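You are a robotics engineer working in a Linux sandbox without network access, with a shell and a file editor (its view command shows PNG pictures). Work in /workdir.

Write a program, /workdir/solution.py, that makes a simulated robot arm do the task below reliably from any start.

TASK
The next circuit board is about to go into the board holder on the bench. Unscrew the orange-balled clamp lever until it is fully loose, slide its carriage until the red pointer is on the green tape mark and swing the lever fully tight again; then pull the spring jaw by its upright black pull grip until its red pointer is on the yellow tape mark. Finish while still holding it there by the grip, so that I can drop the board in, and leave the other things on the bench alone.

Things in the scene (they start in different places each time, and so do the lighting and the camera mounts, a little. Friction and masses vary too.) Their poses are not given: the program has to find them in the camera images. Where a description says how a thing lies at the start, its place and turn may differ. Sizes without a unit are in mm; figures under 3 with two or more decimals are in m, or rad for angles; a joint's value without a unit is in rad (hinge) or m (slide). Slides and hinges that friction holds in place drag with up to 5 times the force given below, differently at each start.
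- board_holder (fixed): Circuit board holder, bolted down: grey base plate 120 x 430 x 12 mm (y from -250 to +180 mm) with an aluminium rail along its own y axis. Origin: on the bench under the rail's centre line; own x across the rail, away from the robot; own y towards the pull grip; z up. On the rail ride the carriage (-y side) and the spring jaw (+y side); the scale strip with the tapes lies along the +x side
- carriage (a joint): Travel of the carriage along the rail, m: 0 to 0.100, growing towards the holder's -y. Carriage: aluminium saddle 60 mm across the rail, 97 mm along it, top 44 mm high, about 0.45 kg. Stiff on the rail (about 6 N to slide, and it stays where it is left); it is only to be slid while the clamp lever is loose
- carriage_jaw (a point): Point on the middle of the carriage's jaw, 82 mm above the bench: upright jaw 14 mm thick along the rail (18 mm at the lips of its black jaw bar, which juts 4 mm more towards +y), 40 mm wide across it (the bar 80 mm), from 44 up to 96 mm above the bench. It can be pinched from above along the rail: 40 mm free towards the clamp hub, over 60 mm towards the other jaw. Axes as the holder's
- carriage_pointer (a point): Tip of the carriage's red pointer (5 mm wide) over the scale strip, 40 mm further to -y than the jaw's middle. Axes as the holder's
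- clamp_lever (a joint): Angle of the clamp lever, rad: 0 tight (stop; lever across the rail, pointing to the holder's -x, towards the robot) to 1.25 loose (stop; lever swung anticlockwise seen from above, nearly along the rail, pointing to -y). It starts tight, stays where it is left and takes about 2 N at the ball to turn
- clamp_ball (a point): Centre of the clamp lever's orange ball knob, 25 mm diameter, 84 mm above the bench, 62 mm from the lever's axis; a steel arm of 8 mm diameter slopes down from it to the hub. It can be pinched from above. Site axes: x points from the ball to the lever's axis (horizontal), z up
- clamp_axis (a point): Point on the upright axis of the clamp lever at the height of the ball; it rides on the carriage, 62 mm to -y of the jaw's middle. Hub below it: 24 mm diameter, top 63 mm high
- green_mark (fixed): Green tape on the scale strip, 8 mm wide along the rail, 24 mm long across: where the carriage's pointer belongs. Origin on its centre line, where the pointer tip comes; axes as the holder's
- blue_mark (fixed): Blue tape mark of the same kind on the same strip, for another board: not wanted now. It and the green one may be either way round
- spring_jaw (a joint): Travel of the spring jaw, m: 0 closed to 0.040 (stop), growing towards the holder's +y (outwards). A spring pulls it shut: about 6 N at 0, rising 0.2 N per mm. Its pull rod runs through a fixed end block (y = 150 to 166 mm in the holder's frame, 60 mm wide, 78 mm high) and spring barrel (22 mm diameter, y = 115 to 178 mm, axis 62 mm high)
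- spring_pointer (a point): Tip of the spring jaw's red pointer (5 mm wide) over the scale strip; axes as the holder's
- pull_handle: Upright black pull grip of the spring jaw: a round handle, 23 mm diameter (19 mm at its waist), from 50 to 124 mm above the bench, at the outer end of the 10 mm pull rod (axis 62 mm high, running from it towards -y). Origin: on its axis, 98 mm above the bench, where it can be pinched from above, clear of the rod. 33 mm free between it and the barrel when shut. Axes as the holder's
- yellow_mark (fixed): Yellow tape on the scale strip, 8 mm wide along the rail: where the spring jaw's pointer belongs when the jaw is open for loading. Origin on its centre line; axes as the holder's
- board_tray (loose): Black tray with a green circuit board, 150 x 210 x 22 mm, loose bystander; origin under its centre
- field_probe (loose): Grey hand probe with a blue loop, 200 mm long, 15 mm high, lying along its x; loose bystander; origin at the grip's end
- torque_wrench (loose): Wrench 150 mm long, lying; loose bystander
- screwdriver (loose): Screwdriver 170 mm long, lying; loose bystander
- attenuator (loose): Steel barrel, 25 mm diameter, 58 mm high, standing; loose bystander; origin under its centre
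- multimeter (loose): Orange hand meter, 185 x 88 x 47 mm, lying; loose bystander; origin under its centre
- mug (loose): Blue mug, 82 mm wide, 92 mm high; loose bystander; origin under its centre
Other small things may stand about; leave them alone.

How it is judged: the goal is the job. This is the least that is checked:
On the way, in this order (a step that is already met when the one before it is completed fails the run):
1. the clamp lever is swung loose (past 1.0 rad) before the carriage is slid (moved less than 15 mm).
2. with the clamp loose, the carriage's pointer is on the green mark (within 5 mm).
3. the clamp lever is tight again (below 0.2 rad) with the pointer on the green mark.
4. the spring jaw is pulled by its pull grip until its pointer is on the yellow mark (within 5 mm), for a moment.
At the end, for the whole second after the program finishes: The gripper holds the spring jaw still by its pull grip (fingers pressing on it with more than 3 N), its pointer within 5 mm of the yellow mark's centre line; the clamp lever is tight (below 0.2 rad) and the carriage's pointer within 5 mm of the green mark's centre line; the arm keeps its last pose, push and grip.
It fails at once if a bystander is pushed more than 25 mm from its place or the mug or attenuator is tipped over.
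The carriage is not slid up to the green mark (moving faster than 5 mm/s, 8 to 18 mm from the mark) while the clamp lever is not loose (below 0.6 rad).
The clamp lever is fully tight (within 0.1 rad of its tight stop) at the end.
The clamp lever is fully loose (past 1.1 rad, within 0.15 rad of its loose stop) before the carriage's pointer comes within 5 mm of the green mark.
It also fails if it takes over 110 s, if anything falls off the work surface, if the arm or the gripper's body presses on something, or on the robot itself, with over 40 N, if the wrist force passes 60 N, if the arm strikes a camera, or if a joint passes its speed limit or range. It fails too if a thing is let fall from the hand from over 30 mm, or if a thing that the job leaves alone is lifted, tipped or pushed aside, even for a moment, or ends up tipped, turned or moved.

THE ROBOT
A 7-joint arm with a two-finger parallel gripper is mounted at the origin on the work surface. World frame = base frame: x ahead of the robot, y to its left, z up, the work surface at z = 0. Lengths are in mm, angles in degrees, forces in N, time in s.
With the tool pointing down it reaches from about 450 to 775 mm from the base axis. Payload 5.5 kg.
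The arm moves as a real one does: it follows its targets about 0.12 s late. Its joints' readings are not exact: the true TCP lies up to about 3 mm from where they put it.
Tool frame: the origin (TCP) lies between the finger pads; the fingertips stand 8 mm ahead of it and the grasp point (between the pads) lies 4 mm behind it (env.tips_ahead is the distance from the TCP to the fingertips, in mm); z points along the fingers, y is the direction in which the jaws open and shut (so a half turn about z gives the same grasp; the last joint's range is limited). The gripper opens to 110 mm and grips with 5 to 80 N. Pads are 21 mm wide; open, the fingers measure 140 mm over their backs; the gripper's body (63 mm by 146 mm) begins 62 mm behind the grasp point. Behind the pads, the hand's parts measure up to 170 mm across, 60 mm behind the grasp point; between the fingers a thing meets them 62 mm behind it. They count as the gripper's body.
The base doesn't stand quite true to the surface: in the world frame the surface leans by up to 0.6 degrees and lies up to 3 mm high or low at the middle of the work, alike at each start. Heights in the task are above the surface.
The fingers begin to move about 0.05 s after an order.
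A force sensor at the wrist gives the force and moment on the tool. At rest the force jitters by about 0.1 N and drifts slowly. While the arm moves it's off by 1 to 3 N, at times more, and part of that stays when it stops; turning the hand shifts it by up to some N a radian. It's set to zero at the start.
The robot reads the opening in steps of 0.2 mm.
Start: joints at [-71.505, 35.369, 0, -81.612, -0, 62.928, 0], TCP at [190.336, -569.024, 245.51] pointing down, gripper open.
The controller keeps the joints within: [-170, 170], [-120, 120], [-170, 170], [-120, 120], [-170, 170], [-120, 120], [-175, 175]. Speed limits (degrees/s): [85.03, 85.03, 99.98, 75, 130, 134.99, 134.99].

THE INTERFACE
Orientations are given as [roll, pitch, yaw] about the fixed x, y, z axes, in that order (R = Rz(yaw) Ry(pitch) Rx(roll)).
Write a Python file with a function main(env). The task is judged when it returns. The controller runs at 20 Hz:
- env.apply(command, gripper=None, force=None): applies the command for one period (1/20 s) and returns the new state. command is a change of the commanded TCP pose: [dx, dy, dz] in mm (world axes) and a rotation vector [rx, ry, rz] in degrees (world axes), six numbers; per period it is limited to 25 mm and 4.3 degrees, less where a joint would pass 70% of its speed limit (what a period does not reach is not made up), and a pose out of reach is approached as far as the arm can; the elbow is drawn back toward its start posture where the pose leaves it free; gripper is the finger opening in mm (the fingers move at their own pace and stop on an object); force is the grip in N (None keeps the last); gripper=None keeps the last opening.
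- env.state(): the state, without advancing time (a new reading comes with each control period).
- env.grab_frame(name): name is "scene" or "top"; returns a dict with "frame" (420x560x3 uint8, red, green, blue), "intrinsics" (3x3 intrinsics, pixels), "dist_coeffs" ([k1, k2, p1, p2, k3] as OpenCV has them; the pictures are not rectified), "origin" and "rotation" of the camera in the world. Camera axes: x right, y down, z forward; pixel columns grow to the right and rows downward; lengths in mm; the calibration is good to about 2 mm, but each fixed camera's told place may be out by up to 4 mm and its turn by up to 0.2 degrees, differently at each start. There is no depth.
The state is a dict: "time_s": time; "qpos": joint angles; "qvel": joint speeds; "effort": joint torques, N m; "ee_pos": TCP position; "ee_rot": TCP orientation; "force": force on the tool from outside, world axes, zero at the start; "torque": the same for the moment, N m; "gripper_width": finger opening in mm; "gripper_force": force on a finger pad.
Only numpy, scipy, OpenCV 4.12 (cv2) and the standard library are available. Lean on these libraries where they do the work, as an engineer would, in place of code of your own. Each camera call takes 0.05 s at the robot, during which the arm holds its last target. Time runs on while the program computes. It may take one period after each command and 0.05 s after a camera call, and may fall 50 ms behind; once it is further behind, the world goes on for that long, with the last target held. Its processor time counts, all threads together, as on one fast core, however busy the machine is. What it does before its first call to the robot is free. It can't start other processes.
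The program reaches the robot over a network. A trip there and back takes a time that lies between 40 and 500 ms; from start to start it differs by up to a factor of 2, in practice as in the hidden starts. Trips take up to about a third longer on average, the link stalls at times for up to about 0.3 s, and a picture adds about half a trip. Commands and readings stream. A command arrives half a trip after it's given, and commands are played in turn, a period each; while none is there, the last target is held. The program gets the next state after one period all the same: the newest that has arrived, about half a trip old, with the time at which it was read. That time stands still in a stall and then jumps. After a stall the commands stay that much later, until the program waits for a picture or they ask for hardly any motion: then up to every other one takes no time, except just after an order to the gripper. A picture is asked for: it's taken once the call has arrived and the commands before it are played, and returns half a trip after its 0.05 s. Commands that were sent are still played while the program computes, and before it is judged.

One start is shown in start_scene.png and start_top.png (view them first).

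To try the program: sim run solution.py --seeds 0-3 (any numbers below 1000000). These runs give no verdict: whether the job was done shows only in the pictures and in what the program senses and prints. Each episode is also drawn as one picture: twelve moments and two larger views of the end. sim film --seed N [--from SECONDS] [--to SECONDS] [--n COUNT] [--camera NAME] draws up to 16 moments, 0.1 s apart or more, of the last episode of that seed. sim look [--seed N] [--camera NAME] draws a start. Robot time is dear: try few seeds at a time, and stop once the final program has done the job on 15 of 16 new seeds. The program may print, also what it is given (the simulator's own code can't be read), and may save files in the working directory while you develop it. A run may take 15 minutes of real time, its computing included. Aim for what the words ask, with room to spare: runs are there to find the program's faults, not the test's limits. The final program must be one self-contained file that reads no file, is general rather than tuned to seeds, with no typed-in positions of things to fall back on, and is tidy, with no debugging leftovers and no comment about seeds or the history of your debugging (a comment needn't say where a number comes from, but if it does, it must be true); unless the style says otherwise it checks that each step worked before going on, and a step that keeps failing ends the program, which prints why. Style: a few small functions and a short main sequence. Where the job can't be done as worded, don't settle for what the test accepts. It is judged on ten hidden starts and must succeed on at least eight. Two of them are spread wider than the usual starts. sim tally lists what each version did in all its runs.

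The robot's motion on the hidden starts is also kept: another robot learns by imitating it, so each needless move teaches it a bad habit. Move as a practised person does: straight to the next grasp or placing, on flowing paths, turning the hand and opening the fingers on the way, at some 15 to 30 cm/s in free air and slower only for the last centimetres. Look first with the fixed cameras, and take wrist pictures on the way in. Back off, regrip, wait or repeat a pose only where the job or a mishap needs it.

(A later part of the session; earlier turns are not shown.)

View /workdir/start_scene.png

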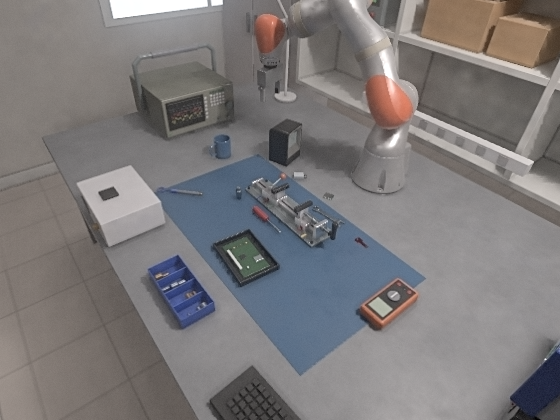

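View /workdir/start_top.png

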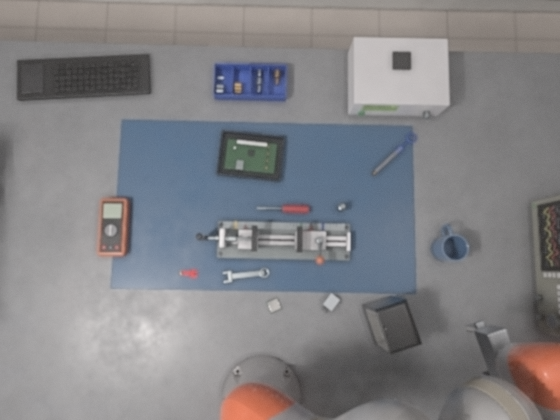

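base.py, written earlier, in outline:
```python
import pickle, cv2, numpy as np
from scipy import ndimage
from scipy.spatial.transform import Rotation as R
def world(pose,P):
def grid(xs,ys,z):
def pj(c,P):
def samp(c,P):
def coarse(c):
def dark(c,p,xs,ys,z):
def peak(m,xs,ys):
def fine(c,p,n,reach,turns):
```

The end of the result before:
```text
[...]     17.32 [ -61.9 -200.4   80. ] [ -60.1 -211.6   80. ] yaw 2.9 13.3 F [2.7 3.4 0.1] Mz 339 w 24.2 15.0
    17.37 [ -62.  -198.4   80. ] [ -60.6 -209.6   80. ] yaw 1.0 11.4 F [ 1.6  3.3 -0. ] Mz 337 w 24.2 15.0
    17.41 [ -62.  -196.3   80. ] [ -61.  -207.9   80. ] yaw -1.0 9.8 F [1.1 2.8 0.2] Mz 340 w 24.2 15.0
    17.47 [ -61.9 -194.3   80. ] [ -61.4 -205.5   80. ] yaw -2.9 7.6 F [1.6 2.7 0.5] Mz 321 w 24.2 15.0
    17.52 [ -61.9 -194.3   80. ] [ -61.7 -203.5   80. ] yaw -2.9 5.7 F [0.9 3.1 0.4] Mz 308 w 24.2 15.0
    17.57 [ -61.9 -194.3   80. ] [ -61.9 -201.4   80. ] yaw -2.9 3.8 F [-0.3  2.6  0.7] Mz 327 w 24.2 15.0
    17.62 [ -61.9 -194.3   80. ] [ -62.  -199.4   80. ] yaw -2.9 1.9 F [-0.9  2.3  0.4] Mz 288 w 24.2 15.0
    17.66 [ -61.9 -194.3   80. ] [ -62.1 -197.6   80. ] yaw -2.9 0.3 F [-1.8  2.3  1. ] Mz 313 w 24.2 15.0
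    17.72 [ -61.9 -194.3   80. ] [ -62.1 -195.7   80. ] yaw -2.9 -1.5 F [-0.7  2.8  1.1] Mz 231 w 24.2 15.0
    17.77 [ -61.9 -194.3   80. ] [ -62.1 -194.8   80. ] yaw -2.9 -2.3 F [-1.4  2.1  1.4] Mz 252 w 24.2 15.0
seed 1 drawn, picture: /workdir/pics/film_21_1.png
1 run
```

```bash
cd /workdir; cat > v3.py <<'E'
from base import *
p1,p2,fr=pickle.load(open('data/e1.pk','rb'))
def enh(im):
    g=im.mean(-1,keepdims=True);ch=im-g;ch-=np.median(ch,(0,1));return np.clip(g+2*ch,0,255)[:,:,::-1]
G=grid(np.arange(75,-10,-.33),np.arange(-40,-260,-.33),14)
cv2.imwrite('a.png',np.vstack([np.hstack([enh(samp(t,world(p1,G))),enh(samp(s,world(p2,G)))]) for t,s in fr]).astype(np.uint8))
E
python3 v3.py
```

View /workdir/a.png

View /workdir/pics/film_21_1.png

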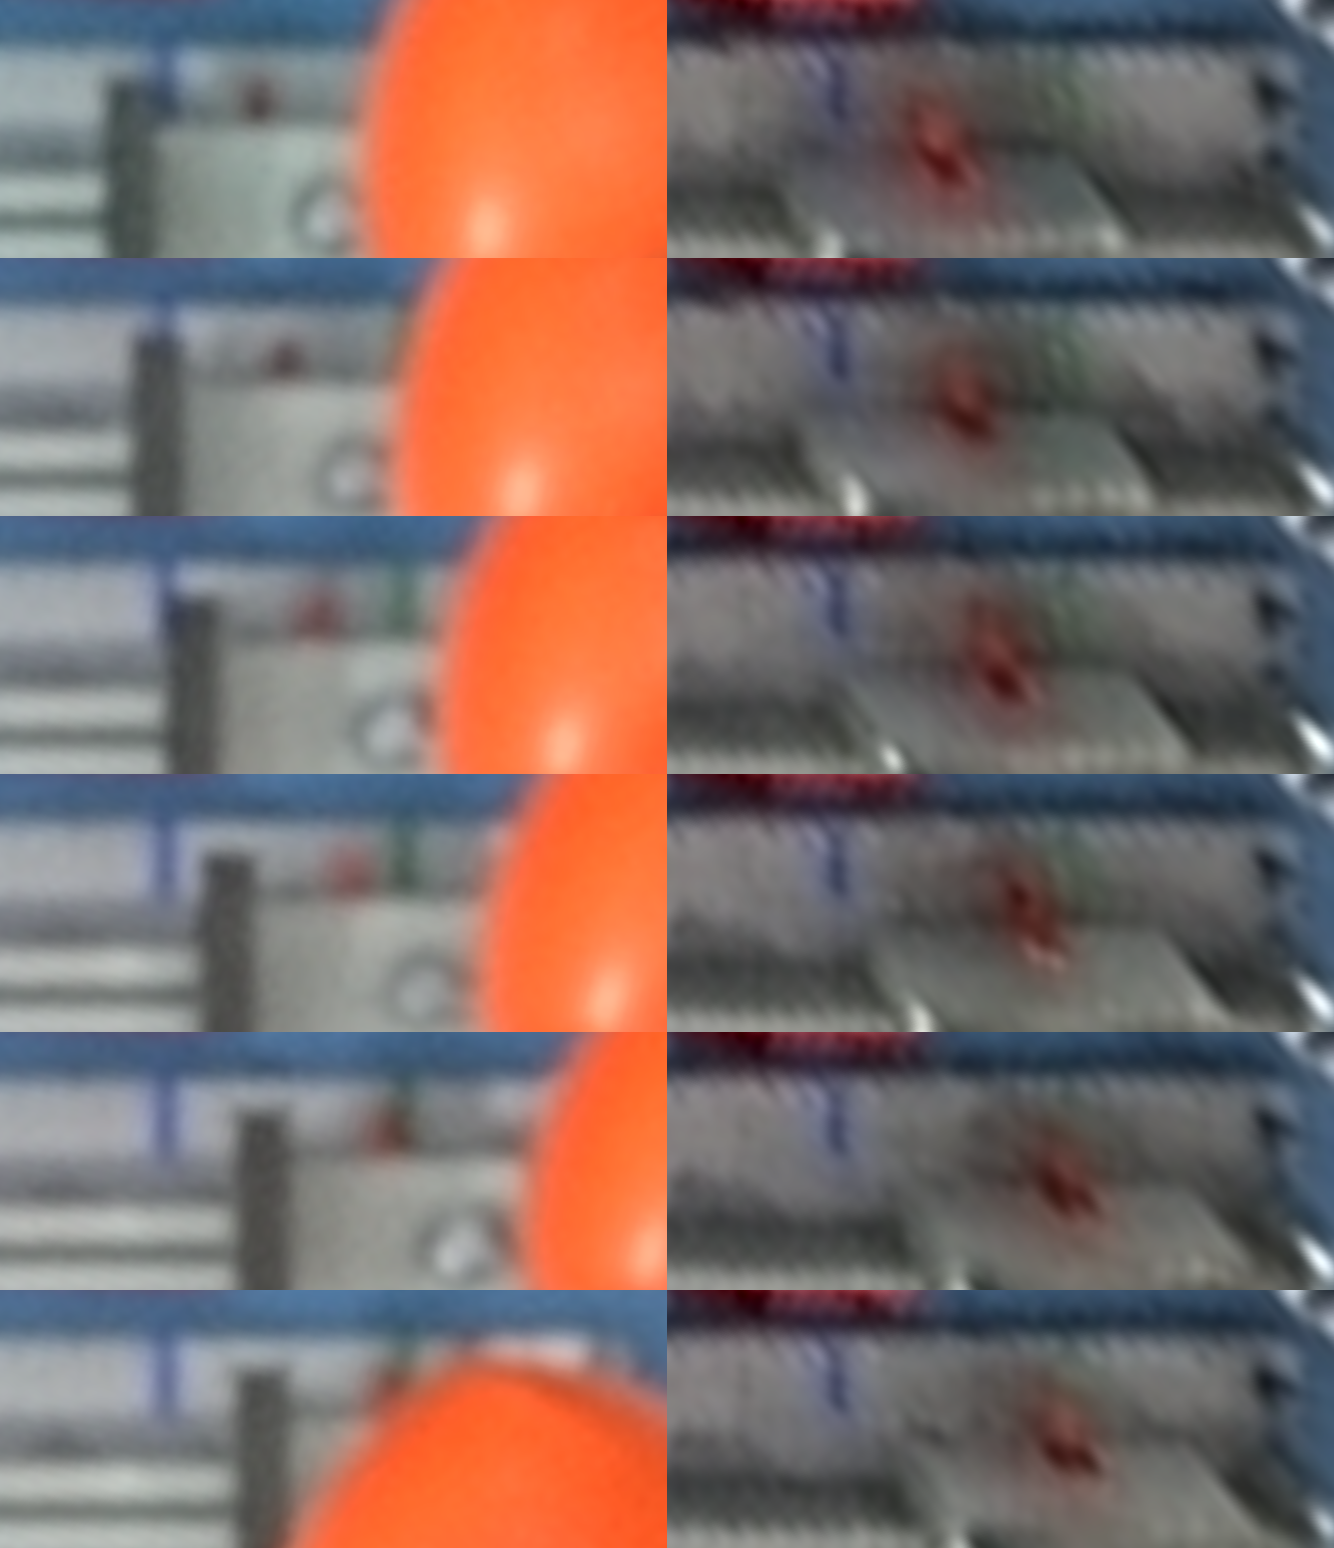

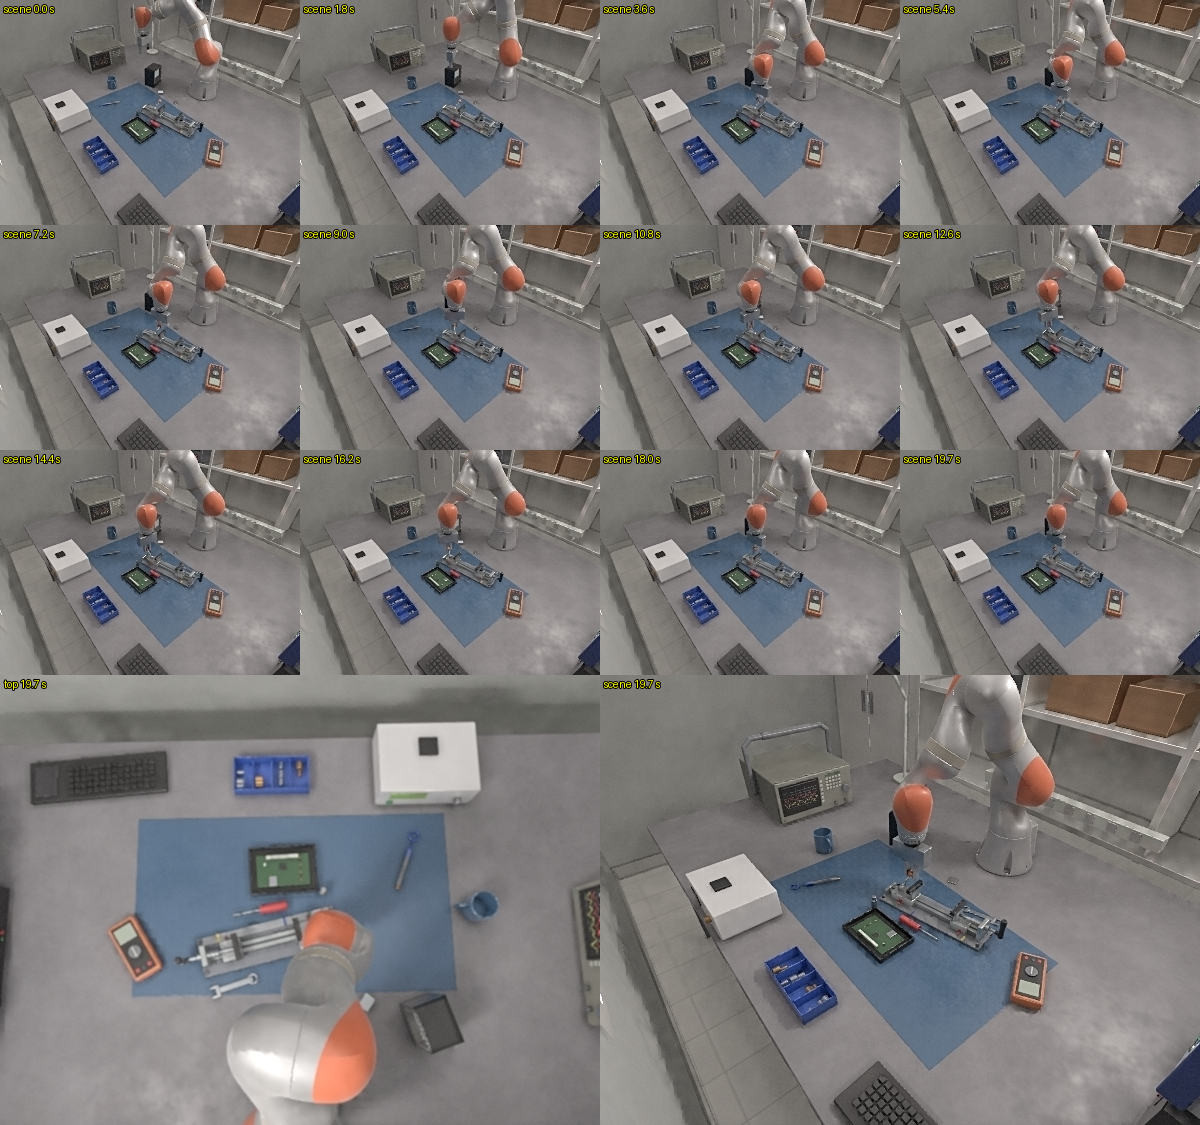

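```bash
cd /workdir; cat > solution.py <<'E'
"""Set the board holder's carriage to the green mark and hold its spring jaw open at the yellow one.

One grasp on the lever's ball loosens the clamp, slides the carriage and tightens the clamp.
Positions are in the holder's frame (mm); a hand pose is [x, y, z, yaw], yaw in rad, 0 with the
jaws along the rail.
"""
import cv2
import numpy as np
from scipy import ndimage
from scipy.interpolate import BPoly
from scipy.spatial.transform import Rotation

PERIOD = 0.05
TRIES = 3

# The holder
BOLTS = np.array([[46.5, 167.5, 15], [46.5, -237.5, 15], [-46.5, 167.5, 15], [-46.5, -237.5, 15]])
LEVER, LOOSE = 62.0, 1.25
BALL_Z, BALL_WIDTH = 84.0, 25.0
AXIS_TO_POINTER, POINTER_TO_BAR = 22.0, 42.0
HANDLE, HANDLE_WIDTH = np.array([0.0, 222.0, 98.0]), 21.0
CARRIAGE_SCALE, SPRING_SCALE = (-205, -55), (70, 145)

# Colour contrasts, as weights on red, green and blue
RED = np.array([1.0, -1.0, 0.0])
GREEN = np.array([-0.5, 1.0, -0.5])
YELLOW = np.array([0.3, 0.7, -1.0])

# The hand
GRASP_TO_TCP = np.array([0.0, 0.0, -4.0])
OPEN = 56.0
TOUCH_GRIP, SWING_GRIP, FIRM_GRIP = 5, 20, 45
UP = np.array([0.0, 0.0, 1.0, 0.0])


class StepFailed(Exception):
    pass


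def turn(yaw):
    return Rotation.from_euler("z", yaw)


def to_world(holder, points):
    return np.asarray(points) @ turn(holder[3]).as_matrix().T + holder[:3]


# ---------------------------------------------------------------- seeing

def grid(xs, ys, z):
    return np.stack(np.broadcast_arrays(xs[:, None], ys[None, :], float(z)), -1)


def unwarp(shot, holder, points):
    """The picture's colours at a grid of points in the holder's frame."""
    rotation = Rotation.from_euler("xyz", shot["rotation"], degrees=True).as_matrix()
    rays = (to_world(holder, points) - shot["origin"]) @ rotation
    pixels, _ = cv2.projectPoints(rays.reshape(-1, 3), np.zeros(3), np.zeros(3),
                                  shot["intrinsics"], shot["dist_coeffs"])
    pixels = pixels.reshape(*points.shape[:2], 2).astype(np.float32)
    return cv2.remap(shot["frame"].astype(np.float32), pixels, None, cv2.INTER_CUBIC)


def warmth(image):
    return (image[..., 0] - image[..., 2]) / (image.mean(-1) + 1)


def find_plate(shot):
    """Rough holder pose: where a rectangle of the plate's size stands out from the blue mat."""
    xs, ys = np.arange(200, 900, 5.0), np.arange(-600, 600, 5.0)
    grey = np.clip(warmth(unwarp(shot, np.zeros(4), grid(xs, ys, 12))), -0.35, 0)
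    window = grid(np.arange(-200, 201, 5.0), np.arange(-280, 281, 5.0), 0)
    fits = []
    for yaw in np.radians(np.arange(-36, 37, 2)):
        local = window @ turn(yaw).as_matrix()
        outside = np.maximum(abs(local[..., 0]) - 60, abs(local[..., 1] + 35) - 215)
        plate, rim = outside < 0, (outside >= 0) & (outside < 20)
        response = cv2.filter2D(grey, -1, (plate / plate.sum() - rim / rim.sum()).astype(np.float32))
        _, score, _, (j, i) = cv2.minMaxLoc(response)
        fits.append((score, xs[i], ys[j], 0.0, yaw))
    score, *holder = max(fits)
    if score < 0.08:
        raise StepFailed("the board holder is not to be seen")
    return np.array(holder)


def fit_bolts(shot, holder, bolts, reach, turns):
    """Holder pose, near the given one, that puts its bolts on dark spots of the picture."""
    margin = 12
    span = np.arange(-reach - margin, reach + margin + 1.0)
    spots = []
    for x, y, z in bolts:
        light = np.log(unwarp(shot, holder, grid(span + x, span + y, z)).mean(-1).clip(0) + 10)
        spots.append(cv2.GaussianBlur(light, (0, 0), 5) - cv2.GaussianBlur(light, (0, 0), 2.5))
    shifts = grid(*[np.arange(-reach, reach, 0.4)] * 2, 0).reshape(-1, 3)
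    fits = []
    for yaw in turns:
        score = sum(ndimage.map_coordinates(spot, (shifts + moved - span[0])[:, :2].T, mode="nearest")
                    for spot, moved in zip(spots, turn(yaw).apply(bolts) - bolts))
        fits.append((score.max(), *to_world(holder, shifts[score.argmax()]), holder[3] + yaw))
    return np.array(max(fits)[1:])


def find_stripe(shot, holder, colour, across, along, z):
    """Place along the rail of the strongest stripe of a colour, and its contrast."""
    ys = np.arange(*along, 1.0)
    image = unwarp(shot, holder, grid(np.arange(*across, 1.0), ys, z))
    tint = image / np.median(image, (0, 1)) @ colour
    profile = ndimage.gaussian_filter1d((tint - np.median(tint, 1, keepdims=True)).mean(0), 1.5)
    weights = (profile - profile.max() / 2).clip(1e-9) * (abs(ys - ys[profile.argmax()]) < 9)
    return np.average(ys, weights=weights), profile.max()


def find_tape(shot, holder, colour, along):
    return find_stripe(shot, holder, colour, (40, 57), along, 13)


def find_pointer(shot, holder, along):
    y, contrast = find_stripe(shot, holder, RED, (31, 43), along, 22)
    if contrast < 0.02:
        raise StepFailed("a red pointer is not to be seen")
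    return y


def find_clamp(shot, holder):
    """The carriage pointer's place along the rail and the lever's angle."""
    pointer = find_pointer(shot, holder, CARRIAGE_SCALE)
    axis = pointer - AXIS_TO_POINTER
    points = grid(np.arange(-82, 0, 1.0), axis + np.arange(-80, 20, 1.0), BALL_Z)
    orange = warmth(unwarp(shot, holder, points))
    if orange.max() < 0.25:
        raise StepFailed("the clamp lever's ball is not to be seen")
    x, y, _ = np.average(points, (0, 1), (orange - orange.max() / 2).clip(0))
    return pointer, np.arctan2(axis - y, -x)


# ---------------------------------------------------------------- moving

class Hand:
    """Moves the gripper, pointing down, in the holder's frame."""

    def __init__(self, env, holder):
        self.env, self.holder = env, holder.copy()
        self.state = env.state()
        self.position = self.state["ee_pos"]
        self.rotation = Rotation.from_euler("xyz", self.state["ee_rot"], degrees=True)
        yaw = (np.radians(self.state["ee_rot"][2]) - holder[3]) % (2 * np.pi) - np.pi
        self.pose = np.append(self.measured(), yaw)

    def measured(self):
        """Where the arm says its grasp point is."""
        return turn(-self.holder[3]).apply(self.state["ee_pos"] - self.holder[:3]) - GRASP_TO_TCP

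    def correct_frame(self, error):
        """Take into account that things lie `error` away from where the cameras put them."""
        self.holder[:3] = to_world(self.holder, error)
        self.pose = self.pose - np.append(error, 0)

    def step(self, pose, opening=None, grip=None):
        position = to_world(self.holder, pose[:3] + GRASP_TO_TCP)
        rotation = turn(self.holder[3] + pose[3]) * Rotation.from_euler("y", np.pi)
        command = np.r_[position - self.position, (rotation * self.rotation.inv()).as_rotvec(degrees=True)]
        self.state = self.env.apply(command, opening, grip)
        self.pose, self.position, self.rotation = np.array(pose), position, rotation
        if np.linalg.norm(self.state["force"]) > 55:
            raise StepFailed("the hand is pressing too hard on something")

    def follow(self, path, speed, opening=None, grip=None):
        """Run along a dense list of poses, easing in and out."""
        steps = np.linalg.norm(np.diff(path, axis=0) * [1, 1, 1, 30], axis=1) + 1e-6
        done = np.cumsum(steps) - steps / 2
        speeds = np.minimum(speed, np.sqrt(np.minimum(1200 * done, 800 * (steps.sum() - done))))
        times = np.append(0, np.cumsum(steps / speeds))
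        for time in np.linspace(0, times[-1], int(times[-1] / PERIOD) + 2)[1:]:
            self.step(np.array([np.interp(time, times, column) for column in path.T]), opening, grip)
            opening = grip = None

    def move(self, *poses, speed=280, **fingers):
        """Run along the Bezier curve that has these poses as control points."""
        curve = BPoly(np.array([self.pose, *poses])[:, None], [0, 1])
        self.follow(curve(np.linspace(0, 1, 300)), speed, **fingers)

    def hold(self, seconds, opening=None, grip=None):
        for _ in range(round(seconds / PERIOD)):
            self.step(self.pose, opening, grip)
            opening = grip = None

    def check_grasp(self, width, what):
        if abs(self.state["gripper_width"] - width) > 5:
            raise StepFailed(f"{what} is not in the hand")

    def feel(self, width):
        """Close gently on a round thing. Returns where its centre was at the first touch and
        where it is now, both relative to the grasp point, or None if the fingers missed it."""
        readings = []
        for tick in range(60):
            self.step(self.pose, max(OPEN - 2.5 * (tick + 1), width - 10), TOUCH_GRIP)
            force = turn(-self.holder[3] - self.pose[3]).apply(self.state["force"])
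            readings.append([self.state["time_s"], self.state["gripper_width"],
                             force[0], force[1], 1000 * self.state["torque"][2]])
            (time0, gap0), (time1, gap1) = readings[max(tick - 2, 0)][:2], readings[-1][:2]
            if gap1 < OPEN - 5 and gap0 - gap1 < 0.5 and time1 - time0 > 1.5 * PERIOD:
                break
        readings = np.array(readings)
        gaps = readings[:, 1]
        if gaps[-1] < width - 5:
            return None
        rest = np.argmax(gaps < OPEN - 4)
        along, normal, moment = (readings[:, 2:] - readings[rest - 3:rest, 2:].mean(0)).T
        touching = (abs(normal) > 1) & (np.arange(len(gaps)) >= rest)
        if not touching.any():
            return np.zeros(3), np.zeros(3)
        first = touching.argmax()
        side = np.sign(normal[first])
        one_pad = touching & (gaps > width + 0.5)
        moment = (moment + side * gaps / 2 * along)[one_pad]
        on_pad = moment @ normal[one_pad] / (normal[one_pad] @ normal[one_pad] + 4)
        return [turn(self.pose[3]).apply([on_pad, side * max(gap - width, 0) / 2, 0])
                for gap in (min(gaps[first] + 1, gaps[first - 1]), gaps[-1])]

    def take(self, centre, width, what):
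        """Pinch the thing expected at `centre`, and correct the frame by where it is felt.
        Returns where the thing's centre is now."""
        for _ in range(TRIES):
            felt = self.feel(width)
            if felt is None:
                break
            first, now = felt
            self.correct_frame(self.pose[:3] + first - centre)
            along, across, _ = turn(-self.pose[3]).apply(now)
            if abs(along) < 6.5:
                centre = self.pose[:3] + now
                self.move(self.pose + np.append(turn(self.pose[3]).apply([0, across, 0]), 0), speed=50)
                return centre
            centre = self.pose[:3] + now
            self.move(np.append(centre, self.pose[3]), speed=50, opening=OPEN)
            self.hold(0.3)
        raise StepFailed(f"the fingers get no hold of {what}")


# ---------------------------------------------------------------- the job

def ball_at(axis, angle):
    return np.array([-LEVER * np.cos(angle), axis - LEVER * np.sin(angle), BALL_Z])


def swing(hand, axis, start, end):
    """Carry the hand round the lever's axis, turning it with the lever."""
    centre = np.array([0, axis, 0])
    angles = np.linspace(0, end - start, 100)
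    points = centre + turn(angles).apply(hand.pose[:3] - centre)
    hand.follow(np.c_[points, hand.pose[3] + angles], 65, grip=SWING_GRIP)
    hand.check_grasp(BALL_WIDTH, "the lever's ball")


def slide(hand, distance):
    hand.move(hand.pose + [0, distance, 0, 0], speed=80, grip=FIRM_GRIP)
    hand.check_grasp(BALL_WIDTH, "the lever's ball")


def set_carriage(hand, look, pointer, angle, green, hidden):
    """Loosen, slide and tighten in one grasp. Returns the green mark's place."""
    axis = pointer - AXIS_TO_POINTER
    # Aiming a little to the loose side makes the first touch turn the lever, not shove the carriage.
    grasp = np.append(ball_at(axis, angle + 0.05), angle)
    above = grasp + (max(hand.pose[2] - 15, 190) - BALL_Z) * UP
    hand.move(above, above, grasp, opening=OPEN)
    x, y, _ = hand.take(ball_at(axis, angle), BALL_WIDTH, "the lever's ball")
    angle = max(np.arctan2(axis - y, -x), 0)
    axis = y + LEVER * np.sin(angle)
    swing(hand, axis, angle, LOOSE)
    if hidden:
        distance = green - 15 - AXIS_TO_POINTER - axis
        slide(hand, distance)
        axis += distance
        green, contrast = look(green)
    slide(hand, green - AXIS_TO_POINTER - axis)
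    swing(hand, green - AXIS_TO_POINTER, LOOSE, 0)
    return green


def main(env):
    top, scene = env.grab_frame("top"), env.grab_frame("scene")
    holder = fit_bolts(top, find_plate(top), BOLTS, 10, np.radians(np.arange(-2, 2.1, 0.2)))
    side = fit_bolts(scene, holder, BOLTS[:2], 24, [0.0])
    pointer, angle = find_clamp(top, holder)
    green, contrast = find_tape(top, holder, GREEN, CARRIAGE_SCALE)
    hidden = green > pointer or contrast < 0.025
    if hidden:
        green = pointer + 38
    yellow, _ = find_tape(top, holder, YELLOW, SPRING_SCALE)
    shut = find_pointer(top, holder, (70, 102))
    print(holder, side - holder, pointer, angle, green, contrast, yellow, shut)
    hand = Hand(env, 0.7 * holder + 0.3 * side)
    h0 = hand.holder.copy()
    green = set_carriage(hand, lambda g: find_tape(env.grab_frame("top"), holder, GREEN, (g - 25, g + 25)), pointer, 0, green, hidden)
    print('err', turn(-holder[3]).apply((hand.holder - holder)[:3]), 'side', turn(-holder[3]).apply((side - holder)[:3]))
    hand.hold(0.15)
    hand.hold(0.1, opening=OPEN)
    grasp = np.append(HANDLE, np.pi / 2)
    lifted, above = hand.pose + 85 * UP, grasp + 80 * UP
    hand.move(lifted, lifted, above, above, grasp)
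    h0 = hand.holder.copy()
    hand.take(HANDLE, HANDLE_WIDTH, "the pull grip")
    print('err2', turn(-holder[3]).apply((hand.holder - h0)[:3]))
    hand.hold(0.05, grip=FIRM_GRIP)
    print('clamp', find_clamp(env.grab_frame("top"), holder), green)
    hand.move(hand.pose + [0, yellow - shut + 0.7, 0, 0], speed=80)
    hand.hold(0.2)
    print('spring', find_pointer(env.grab_frame("top"), holder, SPRING_SCALE), yellow)
    hand.hold(1)
E
cat > wrap.txt <<'E'

import pickle as _p
_main=main; _hands=[]; _init=Hand.__init__
def _i(self,*a): _init(self,*a); _hands.append(self)
Hand.__init__=_i
np.set_printoptions(suppress=True,precision=2,linewidth=170)
class _Env:
    def __init__(s,e): s.e=e; s.log=[]; s.shots=[]; s.tips_ahead=e.tips_ahead
    def state(s): return s.e.state()
    def grab_frame(s,n):
        f=s.e.grab_frame(n); s.shots.append((len(s.log),n,f)); return f
    def apply(s,c,gripper=None,force=None):
        st=s.e.apply(c,gripper,force); h=_hands[-1]; s.log.append((st,h.pose.copy(),h.holder.copy(),gripper,force)); return st
def main(env):
    e=_Env(env)
    try: _main(e)
    finally:
        k=int(e.shots[0][2]['origin'][0]*1000); print('id',k)
        _p.dump((e.log,e.shots),open('/workdir/data/r%d.pk'%k,'wb'))
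E
cat > show.py <<'E'
import pickle,sys,numpy as np
from scipy.spatial.transform import Rotation as R
import matplotlib
E
python3 -c "import matplotlib" ; cat > tp.py <<'E'
import pickle,glob,time
from solution import *
np.set_printoptions(suppress=True,precision=2,linewidth=170)
for f in sorted(glob.glob('data/[gh]*.pkl')):
    d=pickle.load(open(f,'rb'));top,scene=d['top'][0],d['scene'][0];t=time.process_time()
    holder = fit_bolts(top, find_plate(top), BOLTS, 10, np.radians(np.arange(-2, 2.1, 0.2)))
    side = fit_bolts(scene, holder, BOLTS[:2], 24, [0.0])
    print(holder[:2],np.degrees(holder[3]).round(1),(side-holder)[:2],np.array(find_clamp(top,holder)),np.array(find_tape(top,holder,GREEN,CARRIAGE_SCALE))*[1,100],np.array(find_tape(top,holder,YELLOW,SPRING_SCALE))*[1,100],np.array(find_stripe(top,holder,RED,(31,43),(70,102),22))*[1,100],round(time.process_time()-t,2))
E
python3 tp.py
```

```text
[466.2  113.21] 13.0 [11.06 -5.25] [-128.45   -0.01] [-173.27    4.98] [113.43  16.42] [88.51  2.92] 0.12
[580.23 -41.39] -9.2 [-1.1  10.71] [-132.64    0.01] [-164.85    4.29] [115.35  12.74] [89.9  3.3] 0.11
[474.24 -42.79] -11.2 [-9.18 -1.04] [-130.43    0.01] [-161.71    2.69] [118.74  13.43] [88.86  5.19] 0.11
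[ 512.34 -124.03] 3.4 [2.13 4.53] [-131.44    0.01] [-172.28    5.71] [119.03  13.79] [90.34  4.69] 0.12
[521.44  51.75] -5.6 [-6.34  5.04] [-133.66    0.02] [-166.55    3.39] [116.39  10.54] [90.05  4.  ] 0.12
[ 632.69 -115.88] -9.8 [-3.71 -5.04] [-136.13    0.  ] [-166.03    3.11] [121.41  11.9 ] [89.44  3.88] 0.12
[553.8   32.78] -10.4 [4.55 4.86] [-124.91    0.01] [-97.27   2.37] [110.25   9.42] [90.09  2.33] 0.12
[504.14  34.74] -10.8 [8.46 1.64] [-129.9    -0.01] [-88.32   1.67] [111.96  10.91] [90.5   3.04] 0.12
[598.54 -85.36] 8.4 [-2.86  5.64] [-132.78    0.01] [-88.21   4.58] [121.39  15.27] [89.81  3.53] 0.12
[578.66 -41.91] -4.2 [ 3.67 -4.68] [-128.87    0.01] [-92.78   1.68] [120.84  18.79] [89.64  2.57] 0.12
[602.01 -14.67] -2.6 [13.44 13.8 ] [-124.28   -0.  ] [-163.5     2.95] [120.75  11.19] [89.7   4.84] 0.12
[474.03 -28.25] -6.8 [ 4.42 -0.12] [-136.53   -0.  ] [-162.42    3.13] [114.08  12.05] [89.07  4.82] 0.12
[500.95 -21.92] -9.4 [5.85 5.92] [-132.22   -0.01] [-91.49   1.56] [120.74  15.62] [88.7   3.49] 0.12
[518.48  37.21] 9.0 [7.86 4.08] [-131.99   -0.01] [-101.08    1.38] [119.1   13.68] [89.32  3.71] 0.12
[457.31 -85.88] 10.8 [7.74 6.36] [-132.32   -0.01] [-92.71   1.64] [114.23  12.76] [89.99  5.87] 0.12
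[544.49  36.71] -9.8 [-4.    2.72] [-128.48   -0.01] [-93.2   0.9] [118.96  10.97] [90.    5.21] 0.12
[551.39  44.77] 11.2 [-5.88  0.87] [-136.17    0.  ] [-95.16   0.82] [115.09   7.39] [90.42  2.28] 0.12
[ 484.55 -100.34] -7.6 [3.23 6.03] [-133.58    0.01] [-160.99    3.76] [119.42  15.84] [88.83  2.98] 0.12
[534.99 -45.4 ] -1.8 [7.28 2.57] [-125.04   -0.  ] [-92.58   1.17] [119.53  11.59] [89.7   3.93] 0.12
[561.14  43.36] -1.8 [13.56 -1.63] [-129.96    0.02] [-96.61   1.26] [119.5   13.98] [88.63  4.49] 0.12
Traceback (most recent call last):
  File "<string>", line 1, in <module>
    import matplotlib
ModuleNotFoundError: No module named 'matplotlib'
```

```bash
cd /workdir; sed -i 's/contrast < 0.02:/contrast < 0.005:/' solution.py; cat solution.py wrap.txt > dev.py; sim run dev.py --seeds 1-2
cat > show.py <<'E'
import pickle,sys,numpy as np
from scipy.spatial.transform import Rotation as R
np.set_printoptions(suppress=True,precision=1,linewidth=170,floatmode='fixed')
log,shots=pickle.load(open('data/r%s.pk'%sys.argv[1],'rb'))
a,b,c=map(int,sys.argv[2:5])
for i,(st,p,h,g,f) in list(enumerate(log))[a:b:c]:
    H=R.from_euler('z',-h[3])
    print(i,'%.2f'%st['time_s'],p[:3],'%.2f'%p[3],H.apply(st['ee_pos']-h[:3])+[0,0,4],'%.2f'%((np.radians(st['ee_rot'][2])-h[3])%(2*np.pi)-np.pi),'F',H.apply(st['force']),'Mz %.0f'%(1000*st['torque'][2]),'w %.1f %.0f'%(st['gripper_width'],st['gripper_force']),g or '',f or '')
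E
```

```text
seed 1: ran (15.87 s, 0.12 s of it while the program computed)
  peaks (forces smoothed over 0.04 s; joint_speed as a share of its limit): {'wrist_N': 21.62, 'joint_speed': 0.44}
  printed:
    [466.2  113.21   0.     0.23] [11.06 -5.25  0.    0.  ] -128.4523643918194 -0.005111423781564077 -173.2749811528494 0.04975520071670693 113.42999138431874 88.51260685886386
    err [ 3.97 -6.57  0.  ] side [ 9.6 -7.6  0. ]
    err2 [2.95 0.73 0.  ]
    clamp (np.float64(-168.6942180772153), np.float64(0.05754743156474479)) -173.2749811528494
    spring 111.53830240312188 113.42999138431874
    id 359805
seed 2: ran (15.18 s, 0.1 s of it while the program computed)
  peaks (forces smoothed over 0.04 s; joint_speed as a share of its limit): {'wrist_N': 20.11, 'joint_speed': 0.38}
  printed:
    [580.23 -41.39   0.    -0.16] [-1.1  10.71  0.    0.  ] -132.64342497693096 0.010311313905003578 -164.85227804402635 0.042850251752546115 115.35336127178533 89.90354638607495
    err [-0.76 -0.2   0.  ] side [-2.8 10.4  0. ]
    err2 [-2.22  0.96  0.  ]
    clamp (np.float64(-163.98133854174094), np.float64(0.015957864278764305)) -164.85227804402635
    spring 114.58233229203002 115.35336127178533
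    id 369304
seed 1 drawn, picture: /workdir/pics/film_23_1.png
seed 2 drawn, picture: /workdir/pics/film_23_2.png
2 run
```

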